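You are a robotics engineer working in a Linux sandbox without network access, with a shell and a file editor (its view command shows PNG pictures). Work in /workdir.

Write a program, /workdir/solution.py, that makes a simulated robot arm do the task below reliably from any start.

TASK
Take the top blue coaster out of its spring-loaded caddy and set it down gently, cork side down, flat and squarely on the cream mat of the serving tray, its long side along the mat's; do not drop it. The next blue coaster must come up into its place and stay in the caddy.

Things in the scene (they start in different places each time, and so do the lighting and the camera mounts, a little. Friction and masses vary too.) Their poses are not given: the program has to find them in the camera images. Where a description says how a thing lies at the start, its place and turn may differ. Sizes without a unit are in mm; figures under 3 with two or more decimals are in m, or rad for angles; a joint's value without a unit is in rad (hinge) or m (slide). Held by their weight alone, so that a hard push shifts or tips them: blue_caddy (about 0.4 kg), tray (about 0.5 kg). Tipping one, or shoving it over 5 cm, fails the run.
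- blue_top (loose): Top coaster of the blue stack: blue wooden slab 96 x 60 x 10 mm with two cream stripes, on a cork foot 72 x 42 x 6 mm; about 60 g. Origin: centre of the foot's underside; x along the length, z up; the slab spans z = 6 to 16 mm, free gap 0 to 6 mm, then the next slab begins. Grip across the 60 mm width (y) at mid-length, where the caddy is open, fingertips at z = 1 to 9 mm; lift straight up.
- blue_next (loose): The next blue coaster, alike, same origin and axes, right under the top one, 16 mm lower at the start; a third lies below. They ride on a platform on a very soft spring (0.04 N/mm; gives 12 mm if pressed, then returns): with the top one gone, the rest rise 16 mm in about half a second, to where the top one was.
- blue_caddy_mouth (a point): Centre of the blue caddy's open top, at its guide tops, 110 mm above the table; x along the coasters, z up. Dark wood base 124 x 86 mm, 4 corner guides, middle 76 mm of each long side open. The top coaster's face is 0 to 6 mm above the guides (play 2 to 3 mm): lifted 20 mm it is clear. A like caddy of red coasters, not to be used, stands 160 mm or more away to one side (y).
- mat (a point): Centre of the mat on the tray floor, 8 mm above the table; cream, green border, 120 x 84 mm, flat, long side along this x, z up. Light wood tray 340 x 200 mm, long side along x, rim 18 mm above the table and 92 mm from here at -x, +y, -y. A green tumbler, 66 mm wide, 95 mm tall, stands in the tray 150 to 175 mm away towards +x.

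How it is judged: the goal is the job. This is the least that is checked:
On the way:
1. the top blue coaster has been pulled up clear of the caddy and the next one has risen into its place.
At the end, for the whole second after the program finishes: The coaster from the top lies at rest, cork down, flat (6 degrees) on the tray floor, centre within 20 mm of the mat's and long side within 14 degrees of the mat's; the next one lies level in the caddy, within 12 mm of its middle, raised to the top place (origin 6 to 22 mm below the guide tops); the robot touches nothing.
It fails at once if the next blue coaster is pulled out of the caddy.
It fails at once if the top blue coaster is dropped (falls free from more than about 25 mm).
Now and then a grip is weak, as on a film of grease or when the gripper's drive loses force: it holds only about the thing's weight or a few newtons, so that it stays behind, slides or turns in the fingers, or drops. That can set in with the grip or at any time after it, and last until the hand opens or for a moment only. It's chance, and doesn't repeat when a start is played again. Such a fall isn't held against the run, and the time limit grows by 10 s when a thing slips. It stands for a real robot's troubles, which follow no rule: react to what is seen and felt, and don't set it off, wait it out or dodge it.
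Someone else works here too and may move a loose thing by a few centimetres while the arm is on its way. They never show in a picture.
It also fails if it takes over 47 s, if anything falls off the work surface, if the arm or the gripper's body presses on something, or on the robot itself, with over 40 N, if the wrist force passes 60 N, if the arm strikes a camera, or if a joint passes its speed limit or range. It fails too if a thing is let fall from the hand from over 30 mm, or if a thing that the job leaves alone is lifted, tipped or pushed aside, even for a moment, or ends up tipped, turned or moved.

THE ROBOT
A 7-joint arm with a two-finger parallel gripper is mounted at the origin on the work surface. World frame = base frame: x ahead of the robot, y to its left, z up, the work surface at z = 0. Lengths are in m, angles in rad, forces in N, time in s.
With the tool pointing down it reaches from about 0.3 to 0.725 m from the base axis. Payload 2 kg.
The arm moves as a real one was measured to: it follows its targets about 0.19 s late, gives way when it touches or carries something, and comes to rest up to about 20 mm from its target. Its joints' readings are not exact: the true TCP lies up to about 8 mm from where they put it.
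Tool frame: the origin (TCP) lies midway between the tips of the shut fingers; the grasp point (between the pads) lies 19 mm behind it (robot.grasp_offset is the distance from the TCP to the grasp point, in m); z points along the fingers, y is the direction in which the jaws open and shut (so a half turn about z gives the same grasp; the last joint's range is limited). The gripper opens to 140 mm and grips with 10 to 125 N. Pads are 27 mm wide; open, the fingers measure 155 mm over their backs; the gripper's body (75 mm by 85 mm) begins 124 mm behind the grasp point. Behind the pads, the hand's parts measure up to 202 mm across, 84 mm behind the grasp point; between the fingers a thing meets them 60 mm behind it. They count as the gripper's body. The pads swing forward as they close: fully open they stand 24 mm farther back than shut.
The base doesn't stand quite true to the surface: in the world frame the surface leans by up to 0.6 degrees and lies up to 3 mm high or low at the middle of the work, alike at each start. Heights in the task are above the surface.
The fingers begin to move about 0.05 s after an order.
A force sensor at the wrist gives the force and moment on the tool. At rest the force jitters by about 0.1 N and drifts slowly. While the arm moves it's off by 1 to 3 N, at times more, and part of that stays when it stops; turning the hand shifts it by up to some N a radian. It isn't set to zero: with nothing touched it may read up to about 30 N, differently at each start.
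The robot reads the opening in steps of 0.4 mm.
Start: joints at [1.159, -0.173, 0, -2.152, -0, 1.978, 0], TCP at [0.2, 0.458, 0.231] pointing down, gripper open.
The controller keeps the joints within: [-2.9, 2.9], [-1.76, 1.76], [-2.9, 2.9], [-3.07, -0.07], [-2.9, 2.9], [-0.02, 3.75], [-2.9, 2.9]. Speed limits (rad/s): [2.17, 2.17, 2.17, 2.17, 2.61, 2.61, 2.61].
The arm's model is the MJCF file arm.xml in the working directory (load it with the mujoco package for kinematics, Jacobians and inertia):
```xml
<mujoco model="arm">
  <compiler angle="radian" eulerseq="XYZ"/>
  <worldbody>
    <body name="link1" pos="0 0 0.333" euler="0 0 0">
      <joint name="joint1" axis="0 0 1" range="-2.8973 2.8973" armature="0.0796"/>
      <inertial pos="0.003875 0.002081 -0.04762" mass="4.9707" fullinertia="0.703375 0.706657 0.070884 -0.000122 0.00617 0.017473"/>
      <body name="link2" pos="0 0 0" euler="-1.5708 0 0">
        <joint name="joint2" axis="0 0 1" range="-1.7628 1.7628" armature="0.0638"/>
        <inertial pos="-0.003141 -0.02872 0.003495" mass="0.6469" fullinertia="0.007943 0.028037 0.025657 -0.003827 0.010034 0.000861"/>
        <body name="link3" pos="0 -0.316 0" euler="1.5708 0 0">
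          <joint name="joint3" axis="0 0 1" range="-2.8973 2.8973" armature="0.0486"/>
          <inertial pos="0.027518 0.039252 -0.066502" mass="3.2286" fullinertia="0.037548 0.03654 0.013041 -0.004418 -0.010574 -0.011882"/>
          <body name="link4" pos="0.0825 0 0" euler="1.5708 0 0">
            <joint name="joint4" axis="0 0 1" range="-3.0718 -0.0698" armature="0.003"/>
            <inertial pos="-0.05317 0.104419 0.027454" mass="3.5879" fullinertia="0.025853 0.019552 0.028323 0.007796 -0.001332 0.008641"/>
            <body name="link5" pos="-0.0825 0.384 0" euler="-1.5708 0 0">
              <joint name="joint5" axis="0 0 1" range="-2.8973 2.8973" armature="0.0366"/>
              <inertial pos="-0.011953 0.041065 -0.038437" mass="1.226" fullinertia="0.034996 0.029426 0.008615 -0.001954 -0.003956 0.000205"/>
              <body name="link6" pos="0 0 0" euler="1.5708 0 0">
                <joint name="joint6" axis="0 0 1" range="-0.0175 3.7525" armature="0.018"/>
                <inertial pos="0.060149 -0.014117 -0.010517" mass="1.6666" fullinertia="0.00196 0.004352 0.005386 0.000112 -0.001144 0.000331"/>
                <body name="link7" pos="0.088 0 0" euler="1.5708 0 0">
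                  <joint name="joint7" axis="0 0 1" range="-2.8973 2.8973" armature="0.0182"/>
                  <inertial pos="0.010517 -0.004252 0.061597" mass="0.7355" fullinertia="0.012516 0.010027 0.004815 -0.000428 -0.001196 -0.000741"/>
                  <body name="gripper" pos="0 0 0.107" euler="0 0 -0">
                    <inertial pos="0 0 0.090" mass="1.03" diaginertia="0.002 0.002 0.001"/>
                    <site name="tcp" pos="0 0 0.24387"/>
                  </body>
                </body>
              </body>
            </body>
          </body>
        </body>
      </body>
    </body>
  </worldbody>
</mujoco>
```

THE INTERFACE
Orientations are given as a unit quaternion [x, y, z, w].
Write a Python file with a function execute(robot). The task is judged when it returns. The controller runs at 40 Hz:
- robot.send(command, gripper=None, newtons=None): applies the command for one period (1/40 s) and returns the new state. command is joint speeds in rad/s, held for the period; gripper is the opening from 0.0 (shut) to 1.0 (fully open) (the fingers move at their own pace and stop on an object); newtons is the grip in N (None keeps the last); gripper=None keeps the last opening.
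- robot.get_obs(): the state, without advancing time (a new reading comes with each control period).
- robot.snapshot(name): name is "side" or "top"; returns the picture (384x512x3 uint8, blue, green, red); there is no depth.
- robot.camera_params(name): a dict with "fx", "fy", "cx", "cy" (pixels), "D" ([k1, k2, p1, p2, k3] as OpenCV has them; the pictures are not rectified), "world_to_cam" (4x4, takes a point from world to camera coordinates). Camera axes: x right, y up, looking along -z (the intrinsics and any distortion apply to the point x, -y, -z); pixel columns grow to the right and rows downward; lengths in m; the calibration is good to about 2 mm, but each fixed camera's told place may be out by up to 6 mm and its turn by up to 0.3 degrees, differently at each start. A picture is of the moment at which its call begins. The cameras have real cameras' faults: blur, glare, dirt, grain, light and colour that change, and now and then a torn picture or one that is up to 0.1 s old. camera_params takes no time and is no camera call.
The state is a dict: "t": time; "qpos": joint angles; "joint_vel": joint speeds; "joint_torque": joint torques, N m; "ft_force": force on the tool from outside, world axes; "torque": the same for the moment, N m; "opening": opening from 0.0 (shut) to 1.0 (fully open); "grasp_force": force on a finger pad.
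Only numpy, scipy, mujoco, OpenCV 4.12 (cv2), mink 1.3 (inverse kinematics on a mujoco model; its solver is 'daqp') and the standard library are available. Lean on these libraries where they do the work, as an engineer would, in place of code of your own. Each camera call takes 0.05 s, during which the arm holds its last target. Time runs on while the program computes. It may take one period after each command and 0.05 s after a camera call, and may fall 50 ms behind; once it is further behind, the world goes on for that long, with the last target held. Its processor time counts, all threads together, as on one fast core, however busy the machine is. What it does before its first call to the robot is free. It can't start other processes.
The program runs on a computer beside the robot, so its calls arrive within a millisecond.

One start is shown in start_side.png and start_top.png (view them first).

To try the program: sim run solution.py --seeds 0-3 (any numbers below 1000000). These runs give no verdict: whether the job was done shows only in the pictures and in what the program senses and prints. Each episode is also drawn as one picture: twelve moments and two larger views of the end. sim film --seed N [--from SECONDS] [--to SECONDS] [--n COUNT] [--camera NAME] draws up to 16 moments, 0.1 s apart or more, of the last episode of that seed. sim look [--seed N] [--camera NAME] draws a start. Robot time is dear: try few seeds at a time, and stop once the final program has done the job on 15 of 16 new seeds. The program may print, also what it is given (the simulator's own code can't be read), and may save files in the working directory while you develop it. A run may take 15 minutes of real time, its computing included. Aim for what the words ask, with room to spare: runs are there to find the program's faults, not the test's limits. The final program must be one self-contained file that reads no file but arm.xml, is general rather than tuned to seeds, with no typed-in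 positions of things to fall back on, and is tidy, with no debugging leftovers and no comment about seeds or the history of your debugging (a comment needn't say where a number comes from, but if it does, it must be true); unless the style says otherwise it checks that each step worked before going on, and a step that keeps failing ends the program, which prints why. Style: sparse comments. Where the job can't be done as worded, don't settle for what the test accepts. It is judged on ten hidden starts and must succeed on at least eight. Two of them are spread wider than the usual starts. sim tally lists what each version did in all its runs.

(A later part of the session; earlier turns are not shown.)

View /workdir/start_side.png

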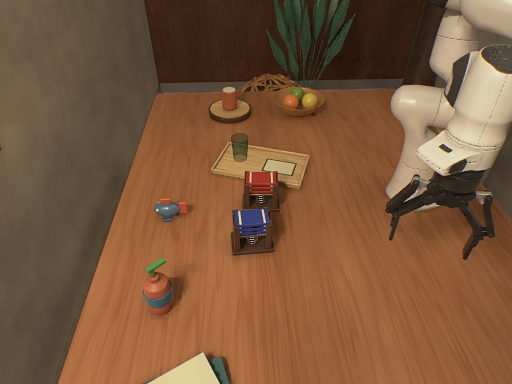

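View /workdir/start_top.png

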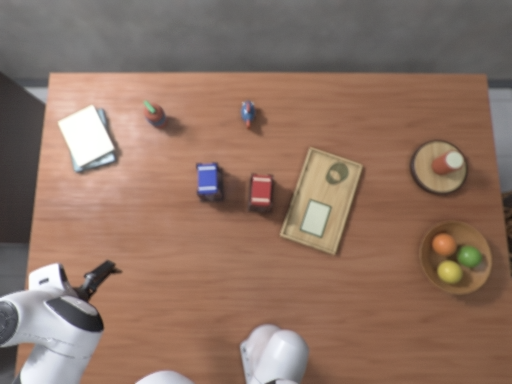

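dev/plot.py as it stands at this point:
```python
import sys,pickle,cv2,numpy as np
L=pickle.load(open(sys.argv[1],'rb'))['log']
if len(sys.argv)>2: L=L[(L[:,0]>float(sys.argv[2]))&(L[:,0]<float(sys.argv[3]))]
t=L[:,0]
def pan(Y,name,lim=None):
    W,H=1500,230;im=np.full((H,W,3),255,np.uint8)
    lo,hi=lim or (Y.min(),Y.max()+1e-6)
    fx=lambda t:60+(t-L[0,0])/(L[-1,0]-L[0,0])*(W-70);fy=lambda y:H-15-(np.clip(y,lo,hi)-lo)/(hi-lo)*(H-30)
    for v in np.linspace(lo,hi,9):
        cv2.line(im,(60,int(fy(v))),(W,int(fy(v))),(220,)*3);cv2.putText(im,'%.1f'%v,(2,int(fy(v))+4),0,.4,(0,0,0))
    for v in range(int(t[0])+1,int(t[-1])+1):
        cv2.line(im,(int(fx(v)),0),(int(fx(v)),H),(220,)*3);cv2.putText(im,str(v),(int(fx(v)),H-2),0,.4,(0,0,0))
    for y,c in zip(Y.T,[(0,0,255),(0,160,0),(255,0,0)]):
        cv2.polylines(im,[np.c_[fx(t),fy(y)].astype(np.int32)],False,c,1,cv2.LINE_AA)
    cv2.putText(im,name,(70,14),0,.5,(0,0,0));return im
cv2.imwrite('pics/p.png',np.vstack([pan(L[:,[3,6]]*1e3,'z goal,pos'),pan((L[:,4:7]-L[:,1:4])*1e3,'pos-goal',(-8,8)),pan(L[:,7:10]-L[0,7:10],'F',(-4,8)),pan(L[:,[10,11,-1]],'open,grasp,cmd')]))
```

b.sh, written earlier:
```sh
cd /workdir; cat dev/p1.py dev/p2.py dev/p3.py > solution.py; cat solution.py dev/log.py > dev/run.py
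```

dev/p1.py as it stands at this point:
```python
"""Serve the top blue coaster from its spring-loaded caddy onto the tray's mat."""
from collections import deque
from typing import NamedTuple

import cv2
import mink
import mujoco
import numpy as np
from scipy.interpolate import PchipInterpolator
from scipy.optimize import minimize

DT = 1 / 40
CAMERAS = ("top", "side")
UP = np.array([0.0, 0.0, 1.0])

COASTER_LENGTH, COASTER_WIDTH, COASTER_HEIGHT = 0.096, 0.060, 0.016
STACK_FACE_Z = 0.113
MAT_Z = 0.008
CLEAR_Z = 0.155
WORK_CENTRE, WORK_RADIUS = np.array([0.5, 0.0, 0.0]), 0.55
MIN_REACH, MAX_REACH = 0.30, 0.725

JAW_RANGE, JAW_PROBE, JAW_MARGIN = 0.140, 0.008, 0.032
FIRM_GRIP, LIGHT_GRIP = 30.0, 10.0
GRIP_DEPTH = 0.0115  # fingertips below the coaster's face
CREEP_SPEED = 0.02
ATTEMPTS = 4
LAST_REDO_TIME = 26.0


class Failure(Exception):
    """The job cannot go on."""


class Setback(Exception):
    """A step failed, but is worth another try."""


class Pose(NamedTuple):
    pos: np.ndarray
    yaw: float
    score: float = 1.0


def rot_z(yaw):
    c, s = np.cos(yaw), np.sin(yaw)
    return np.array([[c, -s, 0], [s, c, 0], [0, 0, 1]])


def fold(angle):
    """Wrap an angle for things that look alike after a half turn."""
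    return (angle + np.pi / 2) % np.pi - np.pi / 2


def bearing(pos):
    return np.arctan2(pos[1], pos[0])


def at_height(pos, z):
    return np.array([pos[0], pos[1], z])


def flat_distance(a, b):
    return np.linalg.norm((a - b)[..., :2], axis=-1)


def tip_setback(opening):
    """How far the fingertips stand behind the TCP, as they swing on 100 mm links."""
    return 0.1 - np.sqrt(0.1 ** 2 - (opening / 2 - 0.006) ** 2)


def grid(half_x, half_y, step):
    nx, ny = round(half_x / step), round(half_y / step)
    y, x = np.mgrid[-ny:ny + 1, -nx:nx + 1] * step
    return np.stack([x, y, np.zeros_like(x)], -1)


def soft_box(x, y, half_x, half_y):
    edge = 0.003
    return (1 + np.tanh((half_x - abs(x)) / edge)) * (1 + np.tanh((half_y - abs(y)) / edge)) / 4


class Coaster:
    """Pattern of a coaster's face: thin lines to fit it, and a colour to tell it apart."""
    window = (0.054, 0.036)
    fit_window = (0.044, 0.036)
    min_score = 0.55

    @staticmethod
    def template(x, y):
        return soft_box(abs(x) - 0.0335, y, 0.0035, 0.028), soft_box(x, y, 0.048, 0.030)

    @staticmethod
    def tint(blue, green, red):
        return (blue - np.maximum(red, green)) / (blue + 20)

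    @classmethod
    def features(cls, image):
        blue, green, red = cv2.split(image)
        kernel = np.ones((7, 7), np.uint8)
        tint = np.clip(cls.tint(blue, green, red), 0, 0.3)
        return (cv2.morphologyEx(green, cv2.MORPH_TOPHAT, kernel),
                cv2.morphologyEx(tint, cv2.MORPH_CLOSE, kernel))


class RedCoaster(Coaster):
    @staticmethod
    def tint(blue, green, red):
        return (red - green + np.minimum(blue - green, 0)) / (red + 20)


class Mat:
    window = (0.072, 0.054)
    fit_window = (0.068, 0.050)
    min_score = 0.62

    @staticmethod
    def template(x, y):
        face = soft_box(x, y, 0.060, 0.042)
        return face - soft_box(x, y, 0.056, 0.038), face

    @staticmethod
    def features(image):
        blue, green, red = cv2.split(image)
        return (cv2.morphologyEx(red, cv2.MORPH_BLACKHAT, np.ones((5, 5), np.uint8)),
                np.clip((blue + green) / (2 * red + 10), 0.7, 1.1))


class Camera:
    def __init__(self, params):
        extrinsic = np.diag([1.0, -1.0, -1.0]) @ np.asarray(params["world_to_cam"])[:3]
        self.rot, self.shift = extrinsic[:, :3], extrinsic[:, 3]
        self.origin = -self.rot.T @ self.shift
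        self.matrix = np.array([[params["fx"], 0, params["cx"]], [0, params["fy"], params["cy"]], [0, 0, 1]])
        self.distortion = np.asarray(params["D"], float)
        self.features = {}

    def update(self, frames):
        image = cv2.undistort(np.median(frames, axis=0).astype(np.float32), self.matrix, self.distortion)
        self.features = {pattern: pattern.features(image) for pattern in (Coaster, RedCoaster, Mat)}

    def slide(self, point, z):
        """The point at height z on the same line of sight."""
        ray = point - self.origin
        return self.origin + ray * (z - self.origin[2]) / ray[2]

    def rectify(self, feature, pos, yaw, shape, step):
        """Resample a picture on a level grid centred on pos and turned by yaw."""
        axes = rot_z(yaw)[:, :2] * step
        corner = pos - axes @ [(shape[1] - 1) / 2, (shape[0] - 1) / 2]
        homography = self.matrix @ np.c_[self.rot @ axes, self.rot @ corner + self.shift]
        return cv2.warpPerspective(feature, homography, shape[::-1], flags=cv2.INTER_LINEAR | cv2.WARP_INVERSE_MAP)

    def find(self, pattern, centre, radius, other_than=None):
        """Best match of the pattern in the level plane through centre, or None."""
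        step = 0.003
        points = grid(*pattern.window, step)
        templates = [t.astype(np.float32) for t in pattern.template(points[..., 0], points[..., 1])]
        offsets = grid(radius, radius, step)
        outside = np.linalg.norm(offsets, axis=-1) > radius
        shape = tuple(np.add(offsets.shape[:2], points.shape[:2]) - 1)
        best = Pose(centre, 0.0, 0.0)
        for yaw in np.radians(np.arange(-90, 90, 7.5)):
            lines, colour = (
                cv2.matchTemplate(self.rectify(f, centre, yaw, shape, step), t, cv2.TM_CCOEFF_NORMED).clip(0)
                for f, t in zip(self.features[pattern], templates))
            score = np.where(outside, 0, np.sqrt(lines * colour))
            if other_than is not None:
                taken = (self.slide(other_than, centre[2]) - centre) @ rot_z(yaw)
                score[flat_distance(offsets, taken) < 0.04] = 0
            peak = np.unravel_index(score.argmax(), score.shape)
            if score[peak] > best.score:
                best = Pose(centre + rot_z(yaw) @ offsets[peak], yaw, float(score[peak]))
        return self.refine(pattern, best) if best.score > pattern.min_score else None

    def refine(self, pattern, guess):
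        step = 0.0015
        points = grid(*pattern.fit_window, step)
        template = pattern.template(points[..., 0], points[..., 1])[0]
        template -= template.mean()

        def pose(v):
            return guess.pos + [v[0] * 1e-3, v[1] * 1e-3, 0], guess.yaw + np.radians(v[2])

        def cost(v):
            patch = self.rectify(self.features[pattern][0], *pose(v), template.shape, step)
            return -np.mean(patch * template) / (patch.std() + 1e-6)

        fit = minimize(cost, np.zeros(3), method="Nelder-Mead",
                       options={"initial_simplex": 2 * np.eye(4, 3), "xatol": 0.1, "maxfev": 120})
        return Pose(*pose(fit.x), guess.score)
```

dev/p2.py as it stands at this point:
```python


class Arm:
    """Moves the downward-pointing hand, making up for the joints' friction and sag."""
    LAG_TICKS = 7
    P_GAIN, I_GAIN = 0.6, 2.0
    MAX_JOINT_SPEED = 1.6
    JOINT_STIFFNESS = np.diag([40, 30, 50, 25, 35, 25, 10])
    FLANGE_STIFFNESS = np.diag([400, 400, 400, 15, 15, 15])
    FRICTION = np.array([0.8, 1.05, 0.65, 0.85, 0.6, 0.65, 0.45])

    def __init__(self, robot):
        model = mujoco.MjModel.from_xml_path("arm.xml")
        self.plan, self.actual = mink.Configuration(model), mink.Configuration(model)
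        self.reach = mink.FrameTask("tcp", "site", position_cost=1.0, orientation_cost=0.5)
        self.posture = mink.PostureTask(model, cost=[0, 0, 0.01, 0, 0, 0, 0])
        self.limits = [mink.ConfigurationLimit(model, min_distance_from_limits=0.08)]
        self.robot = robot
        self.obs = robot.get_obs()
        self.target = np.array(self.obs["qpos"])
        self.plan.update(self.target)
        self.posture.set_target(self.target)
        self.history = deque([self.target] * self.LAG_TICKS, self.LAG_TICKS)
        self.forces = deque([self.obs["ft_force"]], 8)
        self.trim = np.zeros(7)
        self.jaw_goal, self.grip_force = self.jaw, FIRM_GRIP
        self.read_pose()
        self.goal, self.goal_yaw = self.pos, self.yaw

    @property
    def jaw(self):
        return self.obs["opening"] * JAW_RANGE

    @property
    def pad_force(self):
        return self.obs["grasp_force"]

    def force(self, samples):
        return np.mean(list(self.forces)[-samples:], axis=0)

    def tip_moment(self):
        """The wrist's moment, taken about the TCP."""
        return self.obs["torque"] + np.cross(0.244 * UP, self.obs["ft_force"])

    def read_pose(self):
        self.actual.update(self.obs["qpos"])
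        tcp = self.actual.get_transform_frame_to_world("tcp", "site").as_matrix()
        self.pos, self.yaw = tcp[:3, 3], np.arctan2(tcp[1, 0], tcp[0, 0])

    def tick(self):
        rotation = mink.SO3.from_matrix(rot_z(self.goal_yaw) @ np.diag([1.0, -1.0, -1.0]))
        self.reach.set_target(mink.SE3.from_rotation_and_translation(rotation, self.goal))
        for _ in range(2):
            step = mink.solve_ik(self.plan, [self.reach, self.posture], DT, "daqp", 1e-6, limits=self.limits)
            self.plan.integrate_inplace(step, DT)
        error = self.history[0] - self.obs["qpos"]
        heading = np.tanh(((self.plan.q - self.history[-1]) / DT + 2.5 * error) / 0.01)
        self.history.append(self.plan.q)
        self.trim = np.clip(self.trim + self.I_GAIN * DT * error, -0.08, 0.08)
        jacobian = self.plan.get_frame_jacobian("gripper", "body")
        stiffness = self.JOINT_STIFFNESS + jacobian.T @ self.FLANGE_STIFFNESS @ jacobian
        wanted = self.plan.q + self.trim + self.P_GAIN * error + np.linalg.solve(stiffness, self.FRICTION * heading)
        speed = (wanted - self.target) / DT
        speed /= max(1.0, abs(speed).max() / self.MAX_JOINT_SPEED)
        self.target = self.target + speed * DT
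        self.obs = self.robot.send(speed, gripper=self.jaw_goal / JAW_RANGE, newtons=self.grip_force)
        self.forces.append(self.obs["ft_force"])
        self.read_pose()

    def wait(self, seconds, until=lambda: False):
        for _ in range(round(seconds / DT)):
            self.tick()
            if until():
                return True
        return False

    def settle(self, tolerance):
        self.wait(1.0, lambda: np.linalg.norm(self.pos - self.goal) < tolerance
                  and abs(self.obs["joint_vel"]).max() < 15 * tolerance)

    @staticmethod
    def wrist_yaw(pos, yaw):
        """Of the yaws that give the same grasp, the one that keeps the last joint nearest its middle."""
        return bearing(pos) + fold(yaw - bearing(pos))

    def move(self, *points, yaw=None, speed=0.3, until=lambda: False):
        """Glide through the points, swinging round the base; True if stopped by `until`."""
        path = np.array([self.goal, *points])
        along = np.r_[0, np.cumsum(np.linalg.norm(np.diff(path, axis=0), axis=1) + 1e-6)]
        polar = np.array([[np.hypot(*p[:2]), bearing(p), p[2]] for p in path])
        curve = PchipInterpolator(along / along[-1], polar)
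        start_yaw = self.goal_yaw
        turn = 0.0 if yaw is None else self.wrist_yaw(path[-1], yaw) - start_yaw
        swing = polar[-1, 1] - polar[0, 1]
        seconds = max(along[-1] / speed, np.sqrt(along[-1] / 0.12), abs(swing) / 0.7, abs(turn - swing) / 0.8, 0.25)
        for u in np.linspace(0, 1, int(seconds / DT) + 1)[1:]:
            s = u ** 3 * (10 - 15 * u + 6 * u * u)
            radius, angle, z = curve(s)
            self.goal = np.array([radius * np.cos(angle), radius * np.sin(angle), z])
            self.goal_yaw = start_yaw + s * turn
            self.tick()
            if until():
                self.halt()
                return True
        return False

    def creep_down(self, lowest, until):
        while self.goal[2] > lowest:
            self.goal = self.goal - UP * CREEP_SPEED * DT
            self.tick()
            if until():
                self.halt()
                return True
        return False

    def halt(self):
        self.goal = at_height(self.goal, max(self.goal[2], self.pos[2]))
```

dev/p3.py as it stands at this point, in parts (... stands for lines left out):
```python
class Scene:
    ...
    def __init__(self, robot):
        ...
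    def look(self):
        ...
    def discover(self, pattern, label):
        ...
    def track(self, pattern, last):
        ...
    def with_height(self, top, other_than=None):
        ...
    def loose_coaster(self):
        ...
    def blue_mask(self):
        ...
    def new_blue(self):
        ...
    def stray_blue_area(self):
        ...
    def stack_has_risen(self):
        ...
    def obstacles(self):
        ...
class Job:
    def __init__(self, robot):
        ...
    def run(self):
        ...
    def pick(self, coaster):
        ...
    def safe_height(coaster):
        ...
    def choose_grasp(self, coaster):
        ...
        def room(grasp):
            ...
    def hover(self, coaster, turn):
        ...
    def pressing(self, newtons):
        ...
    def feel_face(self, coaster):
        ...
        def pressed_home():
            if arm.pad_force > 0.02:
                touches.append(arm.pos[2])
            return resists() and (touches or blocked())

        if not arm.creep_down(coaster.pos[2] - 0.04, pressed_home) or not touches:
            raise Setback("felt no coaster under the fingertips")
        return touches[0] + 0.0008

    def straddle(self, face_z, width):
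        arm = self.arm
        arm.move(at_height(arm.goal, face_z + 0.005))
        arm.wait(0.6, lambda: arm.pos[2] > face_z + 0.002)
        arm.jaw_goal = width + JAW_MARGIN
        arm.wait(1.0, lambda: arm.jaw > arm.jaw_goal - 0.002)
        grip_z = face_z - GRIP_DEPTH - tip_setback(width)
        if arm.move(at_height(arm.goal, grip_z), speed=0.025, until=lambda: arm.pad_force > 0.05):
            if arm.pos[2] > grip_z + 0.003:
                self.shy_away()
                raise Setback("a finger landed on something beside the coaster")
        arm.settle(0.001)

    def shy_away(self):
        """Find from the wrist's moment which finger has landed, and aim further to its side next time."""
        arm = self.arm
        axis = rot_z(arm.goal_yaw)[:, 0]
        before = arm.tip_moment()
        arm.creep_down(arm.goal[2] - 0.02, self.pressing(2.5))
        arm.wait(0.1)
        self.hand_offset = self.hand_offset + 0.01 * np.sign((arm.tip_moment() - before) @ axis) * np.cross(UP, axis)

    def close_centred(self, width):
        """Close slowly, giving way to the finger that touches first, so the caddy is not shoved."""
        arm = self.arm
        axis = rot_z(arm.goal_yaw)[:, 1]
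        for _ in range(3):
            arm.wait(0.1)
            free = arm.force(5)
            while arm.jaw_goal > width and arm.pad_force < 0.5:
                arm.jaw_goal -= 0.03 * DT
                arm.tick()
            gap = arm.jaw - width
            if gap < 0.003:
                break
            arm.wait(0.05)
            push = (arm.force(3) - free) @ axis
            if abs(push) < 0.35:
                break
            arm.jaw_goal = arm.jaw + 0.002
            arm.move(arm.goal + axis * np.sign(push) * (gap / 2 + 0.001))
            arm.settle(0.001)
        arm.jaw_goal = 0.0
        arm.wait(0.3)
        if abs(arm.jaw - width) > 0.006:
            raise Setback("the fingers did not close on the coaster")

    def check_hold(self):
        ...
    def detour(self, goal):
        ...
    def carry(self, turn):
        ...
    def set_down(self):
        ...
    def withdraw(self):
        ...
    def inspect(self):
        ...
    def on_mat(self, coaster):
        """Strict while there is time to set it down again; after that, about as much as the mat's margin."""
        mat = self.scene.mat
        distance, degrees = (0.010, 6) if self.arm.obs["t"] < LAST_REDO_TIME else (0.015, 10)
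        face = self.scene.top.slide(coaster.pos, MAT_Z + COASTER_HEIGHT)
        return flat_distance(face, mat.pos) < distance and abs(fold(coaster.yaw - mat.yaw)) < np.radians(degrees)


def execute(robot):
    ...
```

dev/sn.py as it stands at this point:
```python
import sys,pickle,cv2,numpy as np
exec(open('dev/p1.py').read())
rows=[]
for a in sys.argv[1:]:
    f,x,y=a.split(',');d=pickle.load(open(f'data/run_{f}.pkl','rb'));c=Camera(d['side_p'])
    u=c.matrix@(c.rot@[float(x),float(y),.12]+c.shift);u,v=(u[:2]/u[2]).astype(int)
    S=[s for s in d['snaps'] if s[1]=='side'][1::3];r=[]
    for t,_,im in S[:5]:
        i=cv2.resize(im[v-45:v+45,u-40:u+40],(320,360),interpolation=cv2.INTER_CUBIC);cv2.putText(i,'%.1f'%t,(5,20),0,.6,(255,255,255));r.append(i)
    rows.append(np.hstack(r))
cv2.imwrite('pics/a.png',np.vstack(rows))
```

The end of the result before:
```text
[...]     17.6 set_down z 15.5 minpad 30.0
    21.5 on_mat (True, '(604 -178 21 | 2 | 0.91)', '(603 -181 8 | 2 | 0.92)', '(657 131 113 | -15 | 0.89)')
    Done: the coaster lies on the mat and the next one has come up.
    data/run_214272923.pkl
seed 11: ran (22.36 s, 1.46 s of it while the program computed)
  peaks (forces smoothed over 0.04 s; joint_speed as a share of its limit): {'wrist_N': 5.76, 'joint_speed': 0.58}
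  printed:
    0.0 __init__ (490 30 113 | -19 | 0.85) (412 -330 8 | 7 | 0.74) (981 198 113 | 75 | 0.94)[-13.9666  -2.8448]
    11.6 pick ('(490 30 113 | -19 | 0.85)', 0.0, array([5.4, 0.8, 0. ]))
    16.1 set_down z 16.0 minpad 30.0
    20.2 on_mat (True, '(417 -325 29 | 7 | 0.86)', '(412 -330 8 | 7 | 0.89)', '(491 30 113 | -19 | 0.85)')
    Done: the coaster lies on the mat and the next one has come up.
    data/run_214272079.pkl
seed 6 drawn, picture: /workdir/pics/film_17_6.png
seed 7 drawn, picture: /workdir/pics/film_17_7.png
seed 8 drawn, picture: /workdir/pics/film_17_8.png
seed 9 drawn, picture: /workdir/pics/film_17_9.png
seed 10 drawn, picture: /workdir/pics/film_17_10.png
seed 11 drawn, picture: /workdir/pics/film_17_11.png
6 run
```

```bash
cd /workdir; python - <<'E'
s=open('dev/p1.py').read()
old=s[s.index("        best = Pose(centre, 0.0, 0.0)"):s.index("            score = np.where")]
s=s.replace(old,'''        # A little noise keeps the normalised correlation near zero where the picture is blank.
        noise = np.random.default_rng(0).standard_normal(shape, np.float32)
        best = Pose(centre, 0.0, 0.0)
        for yaw in np.radians(np.arange(-90, 90, 7.5)):
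            views = [self.rectify(feature, centre, yaw, shape, step) + floor * noise
                     for feature, floor in zip(self.features[pattern], (0.5, 0.004))]
            lines, colour = (cv2.matchTemplate(v, t, cv2.TM_CCOEFF_NORMED).clip(0) for v, t in zip(views, templates))
''')
open('dev/p1.py','w').write(s)
s=open('dev/p2.py').read()
s=s[:s.index("    def tip_moment")]+s[s.index("    def read_pose"):]
open('dev/p2.py','w').write(s)
s=open('dev/p3.py').read()
s=s[:s.index("    def straddle")]+'''    def straddle(self, face_z, width):
        """Lower the open fingers beside the slab; if one lands on something, try another opening."""
        arm = self.arm
        grip_z = face_z - GRIP_DEPTH - tip_setback(width)
        for margin in JAW_MARGINS:
            arm.move(at_height(arm.goal, face_z + 0.005))
            arm.wait(0.6, lambda: arm.pos[2] > face_z + 0.002)
            arm.jaw_goal = min(width + margin, JAW_RANGE)
            arm.wait(1.0, lambda: abs(arm.jaw - arm.jaw_goal) < 0.002)
            arm.move(at_height(arm.goal, grip_z), speed=0.025, until=self.touching)
            arm.wait(0.8, lambda: self.touching() or arm.pos[2] < grip_z + 0.001)
            if arm.pos[2] < grip_z + 0.003:
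                arm.settle(0.001)
                return
        raise Setback("there is no room for the fingers beside the coaster")

    def touching(self):
        return self.arm.pad_force > 0.02

'''+s[s.index("    def close_centred"):]
s=s.replace("            if arm.pad_force > 0.02:\n                touches","            if self.touching():\n                touches")
open('dev/p3.py','w').write(s)
s=open('dev/p1.py').read()
s=s.replace("JAW_RANGE, JAW_PROBE, JAW_MARGIN = 0.140, 0.008, 0.032","JAW_RANGE, JAW_PROBE = 0.140, 0.008\nJAW_MARGINS = (0.032, 0.048, 0.016)")
open('dev/p1.py','w').write(s)
E
sh dev/b.sh; sim run dev/run.py --seeds 12-19 | grep -v drawn
```

View /workdir/pics/film_17_9.png

```text
seed 12: ran (37.48 s, 2.13 s of it while the program computed)
  peaks (forces smoothed over 0.04 s; joint_speed as a share of its limit): {'wrist_N': 4.98, 'joint_speed': 0.53}
  printed:
    0.0 __init__ (498 359 113 | -13 | 0.89) (540 -268 8 | -16 | 0.91) (484 123 113 | -0 | 0.80)[-0.8916 -1.9173]
    Setback: the coaster slipped out of the fingers
    25.4 pick ('(499 361 113 | -15 | 0.89)', 0.0, array([-0.1, -0.7,  0. ]))
    31.2 set_down z 15.5 minpad 0.0
    35.3 on_mat (True, '(541 -262 26 | -15 | 0.90)', '(540 -268 8 | -16 | 0.91)', '(499 361 113 | -14 | 0.91)')
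    Done: the coaster lies on the mat and the next one has come up.
    data/run_214952757.pkl
seed 13: ran (23.0 s, 1.55 s of it while the program computed)
  peaks (forces smoothed over 0.04 s; joint_speed as a share of its limit): {'wrist_N': 5.13, 'joint_speed': 0.52}
  printed:
    0.0 __init__ (481 367 113 | -10 | 0.91) (572 -243 8 | -16 | 0.94) (563 89 113 | -5 | 0.81)[ 6.0285 -0.9986]
    11.1 pick ('(481 367 113 | -10 | 0.91)', 0.0, array([-2.6,  0.5,  0. ]))
    16.8 set_down z 15.9 minpad 30.4
    20.8 on_mat (True, '(576 -237 25 | -17 | 0.92)', '(572 -243 8 | -17 | 0.94)', '(482 369 113 | -10 | 0.91)')
    Done: the coaster lies on the mat and the next one has come up.
    data/run_214931894.pkl
seed 14: ran (24.06 s, 1.48 s of it while the program computed)
  peaks (forces smoothed over 0.04 s; joint_speed as a share of its limit): {'wrist_N': 4.7, 'joint_speed': 0.58}
  printed:
    0.0 __init__ (604 240 113 | 15 | 0.88) (468 -215 8 | 6 | 0.91) (572 47 113 | -10 | 0.81)[-6.8448 -1.6282]
    12.8 pick ('(604 240 113 | 15 | 0.88)', 0.0, array([ 5.1, -6.2,  0. ]))
    18.0 set_down z 14.8 minpad 23.1
    21.9 on_mat (True, '(472 -213 28 | 6 | 0.90)', '(468 -215 8 | 6 | 0.94)', '(604 242 113 | 14 | 0.89)')
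    Done: the coaster lies on the mat and the next one has come up.
    data/run_214934573.pkl
seed 15: ran (23.92 s, 1.52 s of it while the program computed)
  peaks (forces smoothed over 0.04 s; joint_speed as a share of its limit): {'wrist_N': 4.92, 'joint_speed': 0.48}
  printed:
    0.0 __init__ (627 74 113 | -18 | 0.88) (647 -234 8 | 2 | 0.91) (554 322 113 | -6 | 0.76)[ 1.8777 -9.8261]
    13.2 pick ('(627 74 113 | -18 | 0.88)', 0.0, array([-2.4, -3.3,  0. ]))
    17.6 set_down z 15.3 minpad 30.0
    21.8 on_mat (True, '(650 -229 27 | 2 | 0.92)', '(647 -234 8 | 2 | 0.91)', '(628 74 113 | -18 | 0.90)')
    Done: the coaster lies on the mat and the next one has come up.
    data/run_214933015.pkl
seed 16: ran (23.37 s, 1.52 s of it while the program computed)
  peaks (forces smoothed over 0.04 s; joint_speed as a share of its limit): {'wrist_N': 5.62, 'joint_speed': 0.57}
  printed:
    0.0 __init__ (496 223 113 | -6 | 0.93) (446 -322 8 | -14 | 0.92) (498 88 113 | 12 | 0.78)[-9.143  -5.5628]
    11.3 pick ('(496 223 113 | -6 | 0.93)', 0.0, array([3.5, 2.3, 0. ]))
    17.0 set_down z 15.7 minpad 30.0
    21.2 on_mat (True, '(448 -322 28 | -14 | 0.92)', '(446 -322 8 | -14 | 0.93)', '(497 224 113 | -6 | 0.93)')
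    Done: the coaster lies on the mat and the next one has come up.
    data/run_214965069.pkl
seed 17: ran (23.92 s, 1.57 s of it while the program computed)
  peaks (forces smoothed over 0.04 s; joint_speed as a share of its limit): {'wrist_N': 5.35, 'joint_speed': 0.62}
  printed:
    0.0 __init__ (566 66 113 | -6 | 0.91) (340 -277 8 | -16 | 0.92) (490 300 113 | -6 | 0.79)[-6.706   7.9815]
    13.2 pick ('(566 66 113 | -6 | 0.91)', 0.0, array([ 2.7, -6.6,  0. ]))
    17.7 set_down z 16.6 minpad 30.0
    21.8 on_mat (True, '(343 -276 28 | -16 | 0.84)', '(340 -277 8 | -16 | 0.93)', '(566 66 113 | -6 | 0.92)')
    Done: the coaster lies on the mat and the next one has come up.
    data/run_214966097.pkl
seed 18: ran (23.29 s, 1.59 s of it while the program computed)
  peaks (forces smoothed over 0.04 s; joint_speed as a share of its limit): {'wrist_N': 5.4, 'joint_speed': 0.51}
  printed:
    0.0 __init__ (541 244 113 | -16 | 0.86) (580 -160 8 | 16 | 0.89) (548 60 113 | -14 | 0.77)[ 0.0383 -7.6011]
    12.2 pick ('(541 244 113 | -16 | 0.86)', 0.0, array([-0.5, -0. ,  0. ]))
    17.2 set_down z 15.4 minpad 30.1
    21.1 on_mat (True, '(582 -152 21 | 16 | 0.89)', '(580 -160 8 | 16 | 0.90)', '(541 245 113 | -17 | 0.86)')
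    Done: the coaster lies on the mat and the next one has come up.
    data/run_214968119.pkl
seed 19: ran (23.98 s, 1.56 s of it while the program computed)
  peaks (forces smoothed over 0.04 s; joint_speed as a share of its limit): {'wrist_N': 5.53, 'joint_speed': 0.51}
  printed:
    0.0 __init__ (502 239 113 | -17 | 0.91) (580 -269 8 | -3 | 0.91) (491 94 113 | 14 | 0.79)[-4.8458  0.2077]
    12.3 pick ('(502 239 113 | -17 | 0.91)', 0.0, array([ 0.6, -4.1,  0. ]))
    17.7 set_down z 14.7 minpad 30.1
    21.8 on_mat (True, '(585 -260 29 | -5 | 0.89)', '(580 -269 8 | -3 | 0.92)', '(503 240 113 | -18 | 0.91)')
    Done: the coaster lies on the mat and the next one has come up.
    data/run_214986160.pkl
8 run
```

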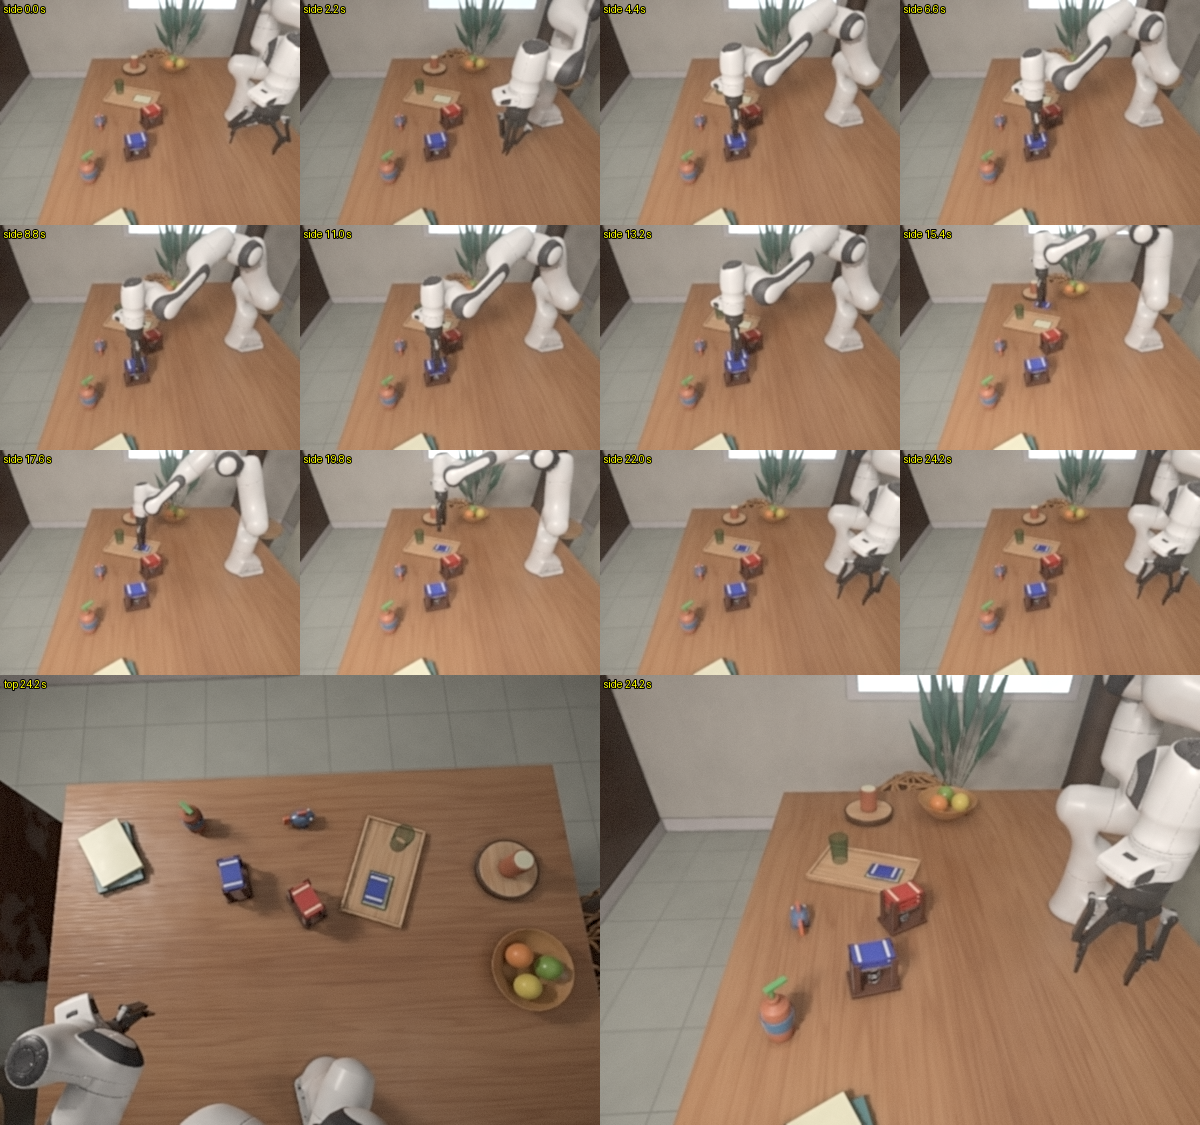

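```bash
cd /workdir; cat > dev/t3.py <<'E'
import pickle,glob,sys
exec(open('solution.py').read())
np.set_printoptions(precision=1,suppress=True,linewidth=200)
A=[];B=[];ims=[]
for f in sorted(glob.glob('data/run_214*')):
    d=pickle.load(open(f,'rb'));L=d['log'];c=Camera(d['top_p']);S=[s[2] for s in d['snaps'] if s[1]=='top']
    c.update(S[:3]);p=c.find(Coaster,np.array([.5,0,.113]),.5);m=c.find(Mat,np.array([.5,0,.008]),.5);r=c.find(RedCoaster,np.array([.5,0,.113]),.55)
    c.update(S[-3:]);e=c.find(Coaster,m.pos+UP*.016,.04)
    err=(e.pos-m.pos)[:2]*1e3
    a=(rot_z(bearing(m.pos))-rot_z(bearing(p.pos)))[:2,:2]
    A.append(np.c_[a,np.cross(UP,m.pos-p.pos)[:2]]);B.append(err)
    s=Camera(d['side_p']);S=[x[2] for x in d['snaps'] if x[1]=='side'];s.update(S[:3]);ps=s.find(Coaster,p.pos,.04)
    t=[x[0] for x in d['snaps'] if x[1]=='side'][-4];row=L[np.searchsorted(L[:,0],t)]
    s.update(S[-6:-3]);h=s.find(Coaster,row[4:7]+UP*.012,.04)
    ims.append(s.rectify(cv2.undistort(S[-4],s.matrix,s.distortion),h.pos,h.yaw,(220,220),.0005));cv2.line(ims[-1],(110,0),(110,220),(0,255,0))
    print(err,np.degrees([bearing(p.pos),bearing(m.pos),e.yaw-m.yaw]),r.pos*1e3,round(h.score,2))
A=np.vstack(A);B=np.concatenate(B)
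for n in(2,3):
    x=np.linalg.lstsq(A[:,:n],B,rcond=None)[0];print(x,(B-A[:,:n]@x).reshape(-1,2).T)
cv2.imwrite('pics/a.png',np.vstack([np.hstack(ims[:7]),np.hstack(ims[7:14])]))
E
python dev/t3.py; python dev/plot.py data/run_214952757.pkl
```

View /workdir/pics/a.png

View /workdir/pics/p.png

```text
[ 2.9 -0.7] [  0.9 -39.2  -0.8] [568.6 310.1 113. ] 0.73
[ 1.  -4.9] [ 16.4 -25.4  -0.7] [558.2 290.4 113. ] 0.78
[4.4 3.2] [ 27.7 -14.6  -1.7] [510.5 108.8 113. ] 0.7
[1.2 7.7] [ 22.5 -18.6  -0.3] [535.9  37.8 113. ] 0.73
[5.2 3.9] [  3.5 -38.7   0. ] [488.6 300.4 113. ] 0.69
[1.2 3.6] [ 11.3 -16.8  -0.3] [504.4 306.6 113. ] 0.78
[4.7 5.7] [ 37.3 -23.   -0.6] [562.5  89.  113. ] 0.78
[4.1 4.8] [  6.7 -19.9  -0.3] [553.5 321.8 113. ] 0.66
[4.  0.7] [ 21.7 -24.7  -0.9] [571.8  47.3 113. ] 0.71
[1.3 5.2] [ 35.8 -26.4   1.2] [483.7 122.9 113. ] 0.73
[ 2.2 -1.6] [ 24.2 -35.8  -0.2] [498.4  88.3 113. ] 0.67
[ 2.8 -0.2] [  6.7 -39.2   0.4] [490.  300.4 113. ] 0.75
[2.  8.6] [ 24.3 -15.4  -0.9] [547.9  60.  113. ] 0.74
[5.7 7.8] [ 25.5 -24.9  -1.5] [490.8  94.4 113. ] 0.78
[-4.1  4. ] [[-0.6 -2.1  1.9 -1.5  1.6 -0.8  1.2  2.1  0.7 -2.5 -2.1 -1.1 -0.5  2.3]
 [-2.4 -7.6 -0.   4.7  1.9  1.7  1.1  3.1 -2.4  0.7 -5.2 -2.3  5.6  4.3]]
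[-4.1  5.7 -3. ] [[-0.8 -2.1  1.7 -1.3  1.5 -0.7  1.3  2.2  0.8 -2.3 -2.2 -1.3 -0.4  2.4]
 [-2.2 -7.2 -0.1  4.6  2.1  1.6  1.1  3.3 -2.7  0.7 -5.2 -2.6  5.6  4.5]]
```

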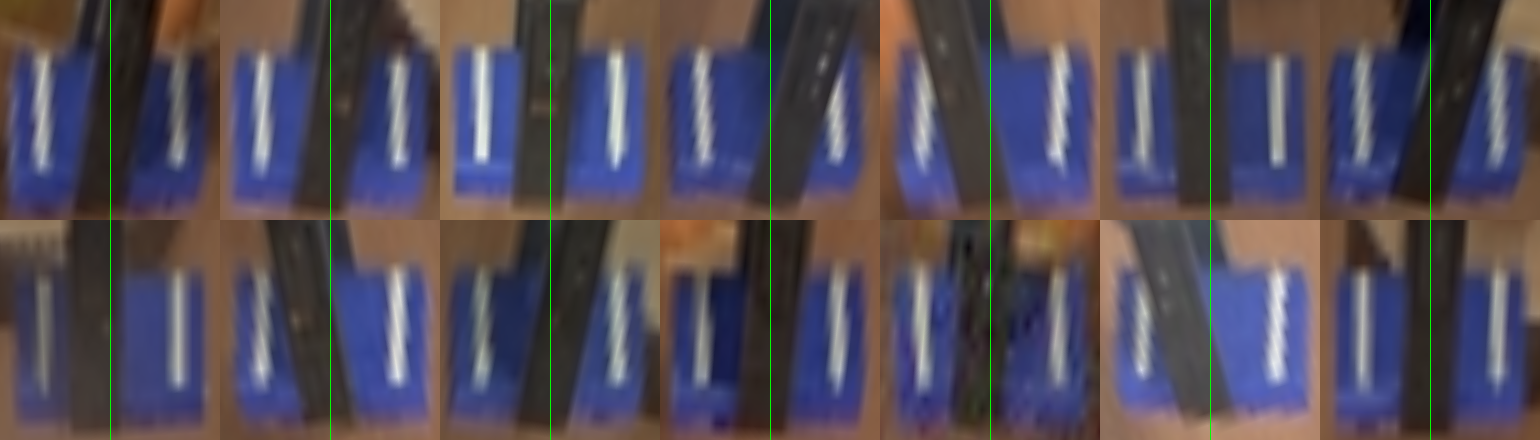

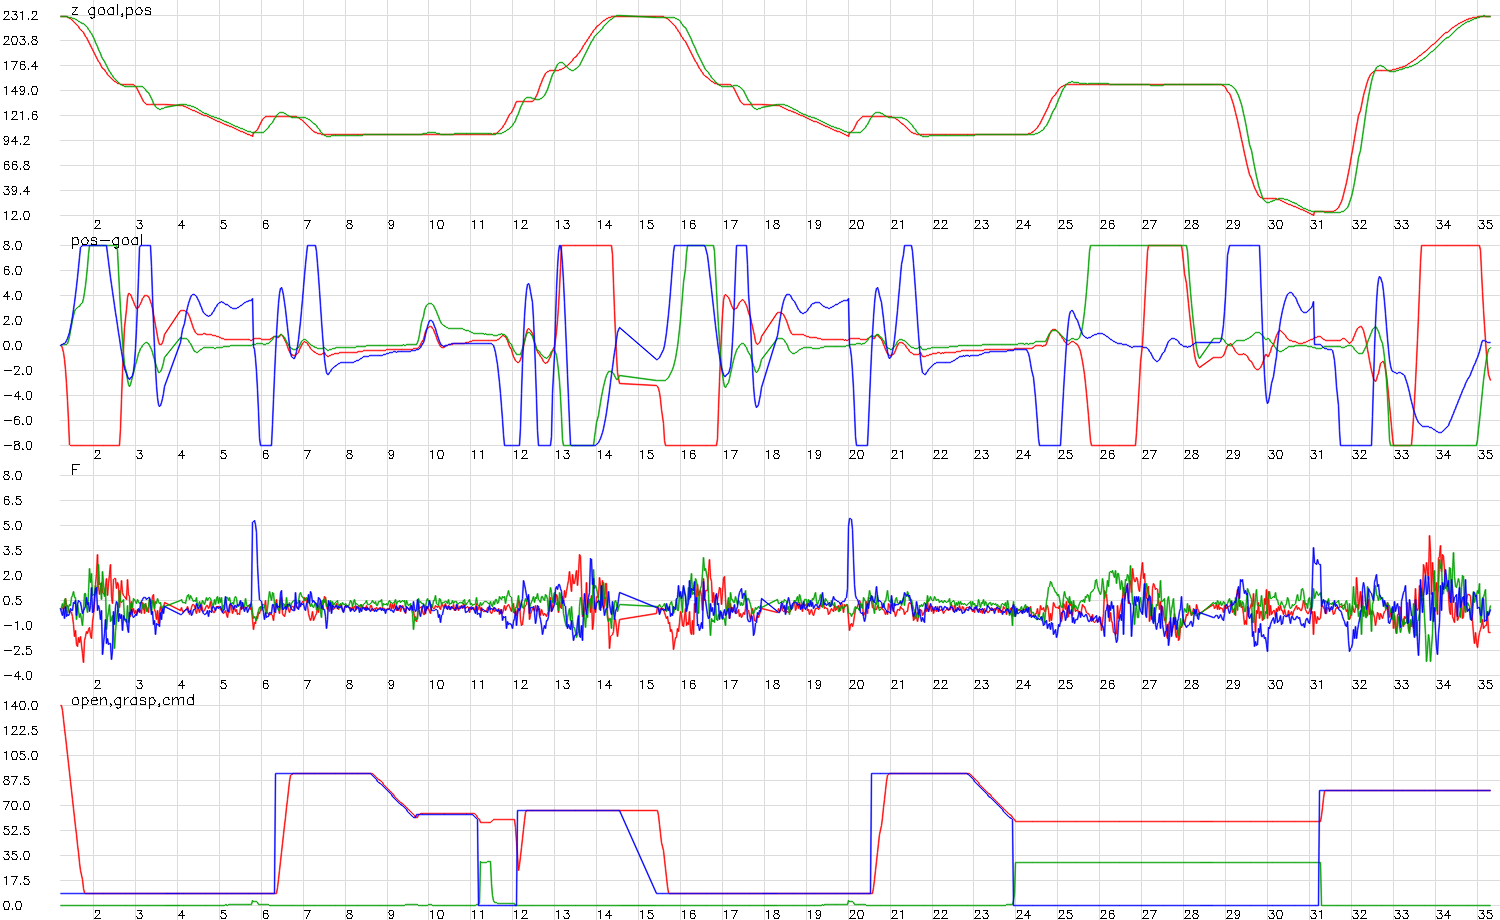

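```bash
cd /workdir; python - <<'E'
s=open('dev/p2.py').read()
if 'READING_ERROR' not in s:
    s=s.replace("0.65, 0.45])\n","0.65, 0.45])\n    READING_ERROR = np.array([-0.004, 0.004, 0.0])  # true TCP minus the joints' one: outward, sideways, up\n")
    s=s.replace("        self.pos, self.yaw = tcp[:3, 3], np.arctan2(tcp[1, 0], tcp[0, 0])","        self.pos = tcp[:3, 3] + rot_z(bearing(tcp[:3, 3])) @ self.READING_ERROR\n        self.yaw = np.arctan2(tcp[1, 0], tcp[0, 0])")
    s=s.replace("        self.reach.set_target(mink.SE3.from_rotation_and_translation(rotation, self.goal))","        position = self.goal - rot_z(bearing(self.goal)) @ self.READING_ERROR\n        self.reach.set_target(mink.SE3.from_rotation_and_translation(rotation, position))")
open('dev/p2.py','w').write(s)
s=open('dev/p3.py').read()
s=s.replace("(0.010, 6) if","(0.012, 7) if").replace("(0.015, 10)","(0.016, 11)").replace("Strict while there is time to set it down again; after that, about as much as the mat's margin.","Within the mat's margin; a little more once there is no time left to set it down again.")
open('dev/p3.py','w').write(s)
s=open('dev/p1.py').read().replace("TIME = 26.0","TIME = 24.0");open('dev/p1.py','w').write(s)
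E
cat > dev/inj.py <<'E'
_carry=Job.carry;_st={'n':0}
def _c(self,turn):
    _st['n']+=1
    if _st['n']>1: return _carry(self,turn)
    a,s=self.arm,self.scene
    if MODE==0: p,y=s.stack.pos+rot_z(s.stack.yaw)@[0,.10*np.sign(s.stack.pos[1]-s.red_stack.pos[1]),0],s.stack.yaw+np.pi/2
    if MODE==1: p,y=s.mat.pos+rot_z(s.mat.yaw)@[-.085,0.02,0],s.mat.yaw+.4
    if MODE==2: p,y=s.stack.pos+rot_z(s.stack.yaw)@[-.125,0,0],s.stack.yaw
    print('inject',p,np.degrees(y));a.move(at_height(p,CLEAR_Z),yaw=y);a.wait(.3)
Job.carry=_c
if MODE==2:
    _cg=Job.choose_grasp
    Job.choose_grasp=lambda s,c:(np.pi/2,COASTER_LENGTH) if _st['n'] else _cg(s,c)
_run=Job.run
def _r(self):
    s=self.scene
    if MODE==0:
        s.stack=s.stack._replace(pos=s.stack.pos+[.025,-.03,0],yaw=s.stack.yaw+.15);s.mat=s.mat._replace(pos=s.mat.pos+[-.03,.02,0])
    _run(self)
Job.run=_r
E
sh dev/b.sh; for m in 0 1 2; do (cat dev/run.py; echo MODE=$m; cat dev/inj.py) > dev/inj$m.py; done
sim run dev/inj0.py --seeds 13; sim run dev/inj1.py --seeds 8; sim run dev/inj2.py --seeds 14
```

```text
seed 13: ran (43.85 s, 2.0 s of it while the program computed)
  peaks (forces smoothed over 0.04 s; joint_speed as a share of its limit): {'wrist_N': 4.92, 'joint_speed': 0.59}
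  printed:
    0.0 __init__ (481 367 113 | -10 | 0.91) (572 -243 8 | -16 | 0.94) (563 89 113 | -5 | 0.81)[ 6.0285 -0.9986]
    12.6 pick ('(506 337 113 | -1 | 0.91)', 0.0, array([-2.4,  0.2,  0. ]))
    inject [0.497  0.4658 0.113 ] 80.91372644082928
    17.8 set_down z 4.9 minpad 30.4
    20.8 on_mat (False, '(502 466 19 | 81 | 0.72)', '(572 -243 8 | -17 | 0.94)', '(481 365 113 | -9 | 0.85)')
    31.5 pick ('(502 466 19 | 81 | 0.72)', 0.0, array([-2.2,  1.1,  0. ]))
    37.7 set_down z 15.3 minpad 0.1
    41.8 on_mat (True, '(572 -240 24 | -18 | 0.92)', '(572 -243 8 | -17 | 0.94)', '(482 368 113 | -10 | 0.92)')
    Done: the coaster lies on the mat and the next one has come up.
    data/run_215363730.pkl
seed 13 drawn, picture: /workdir/pics/film_26_13.png
1 run
seed 8: ran (40.56 s, 1.91 s of it while the program computed)
  peaks (forces smoothed over 0.04 s; joint_speed as a share of its limit): {'wrist_N': 9.14, 'joint_speed': 0.58}
  printed:
    0.0 __init__ (439 129 113 | 11 | 0.90) (532 -253 8 | -13 | 0.92) (558 290 113 | -20 | 0.77)[4.2583 5.1694]
    11.3 pick ('(439 129 113 | 11 | 0.90)', 0.0, array([-2.6,  1.3,  0. ]))
    inject [ 0.4535 -0.2147  0.008 ] 10.168384744848456
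    16.0 set_down z 25.5 minpad 30.0
    19.8 on_mat (False, '(458 -219 37 | 11 | 0.84)', '(532 -253 8 | -13 | 0.93)', '(439 129 113 | 11 | 0.91)')
    30.4 pick ('(458 -219 37 | 11 | 0.84)', 0.0, array([-1.9,  1.4,  0. ]))
    34.4 set_down z 23.5 minpad 0.0
    38.4 on_mat (True, '(533 -259 23 | -14 | 0.92)', '(532 -253 8 | -13 | 0.93)', '(439 129 113 | 11 | 0.92)')
    Done: the coaster lies on the mat and the next one has come up.
    data/run_215421542.pkl
seed 8 drawn, picture: /workdir/pics/film_27_8.png
1 run
seed 14: ran (45.88 s, 2.03 s of it while the program computed)
  peaks (forces smoothed over 0.04 s; joint_speed as a share of its limit): {'wrist_N': 5.54, 'joint_speed': 0.59}
  printed:
    0.0 __init__ (604 240 113 | 15 | 0.88) (468 -215 8 | 6 | 0.91) (572 47 113 | -10 | 0.81)[-6.8448 -1.6282]
    13.1 pick ('(604 240 113 | 15 | 0.88)', 0.0, array([ 4. , -2.5,  0. ]))
    inject [0.4827 0.209  0.113 ] 14.509396799997734
    17.4 set_down z 5.1 minpad 30.0
    20.7 on_mat (False, '(478 213 21 | 14 | 0.89)', '(468 -215 8 | 6 | 0.93)', '(604 242 113 | 14 | 0.88)')
    33.6 pick ('(478 213 21 | 14 | 0.89)', 1.5707963267948966, array([ 4.8, -1.9,  0. ]))
    39.8 set_down z 8.3 minpad 0.1
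    43.7 on_mat (True, '(472 -211 28 | 6 | 0.91)', '(468 -215 8 | 6 | 0.93)', '(621 245 113 | 13 | 0.88)')
    Done: the coaster lies on the mat and the next one has come up.
    data/run_215478697.pkl
seed 14 drawn, picture: /workdir/pics/film_28_14.png
1 run
```

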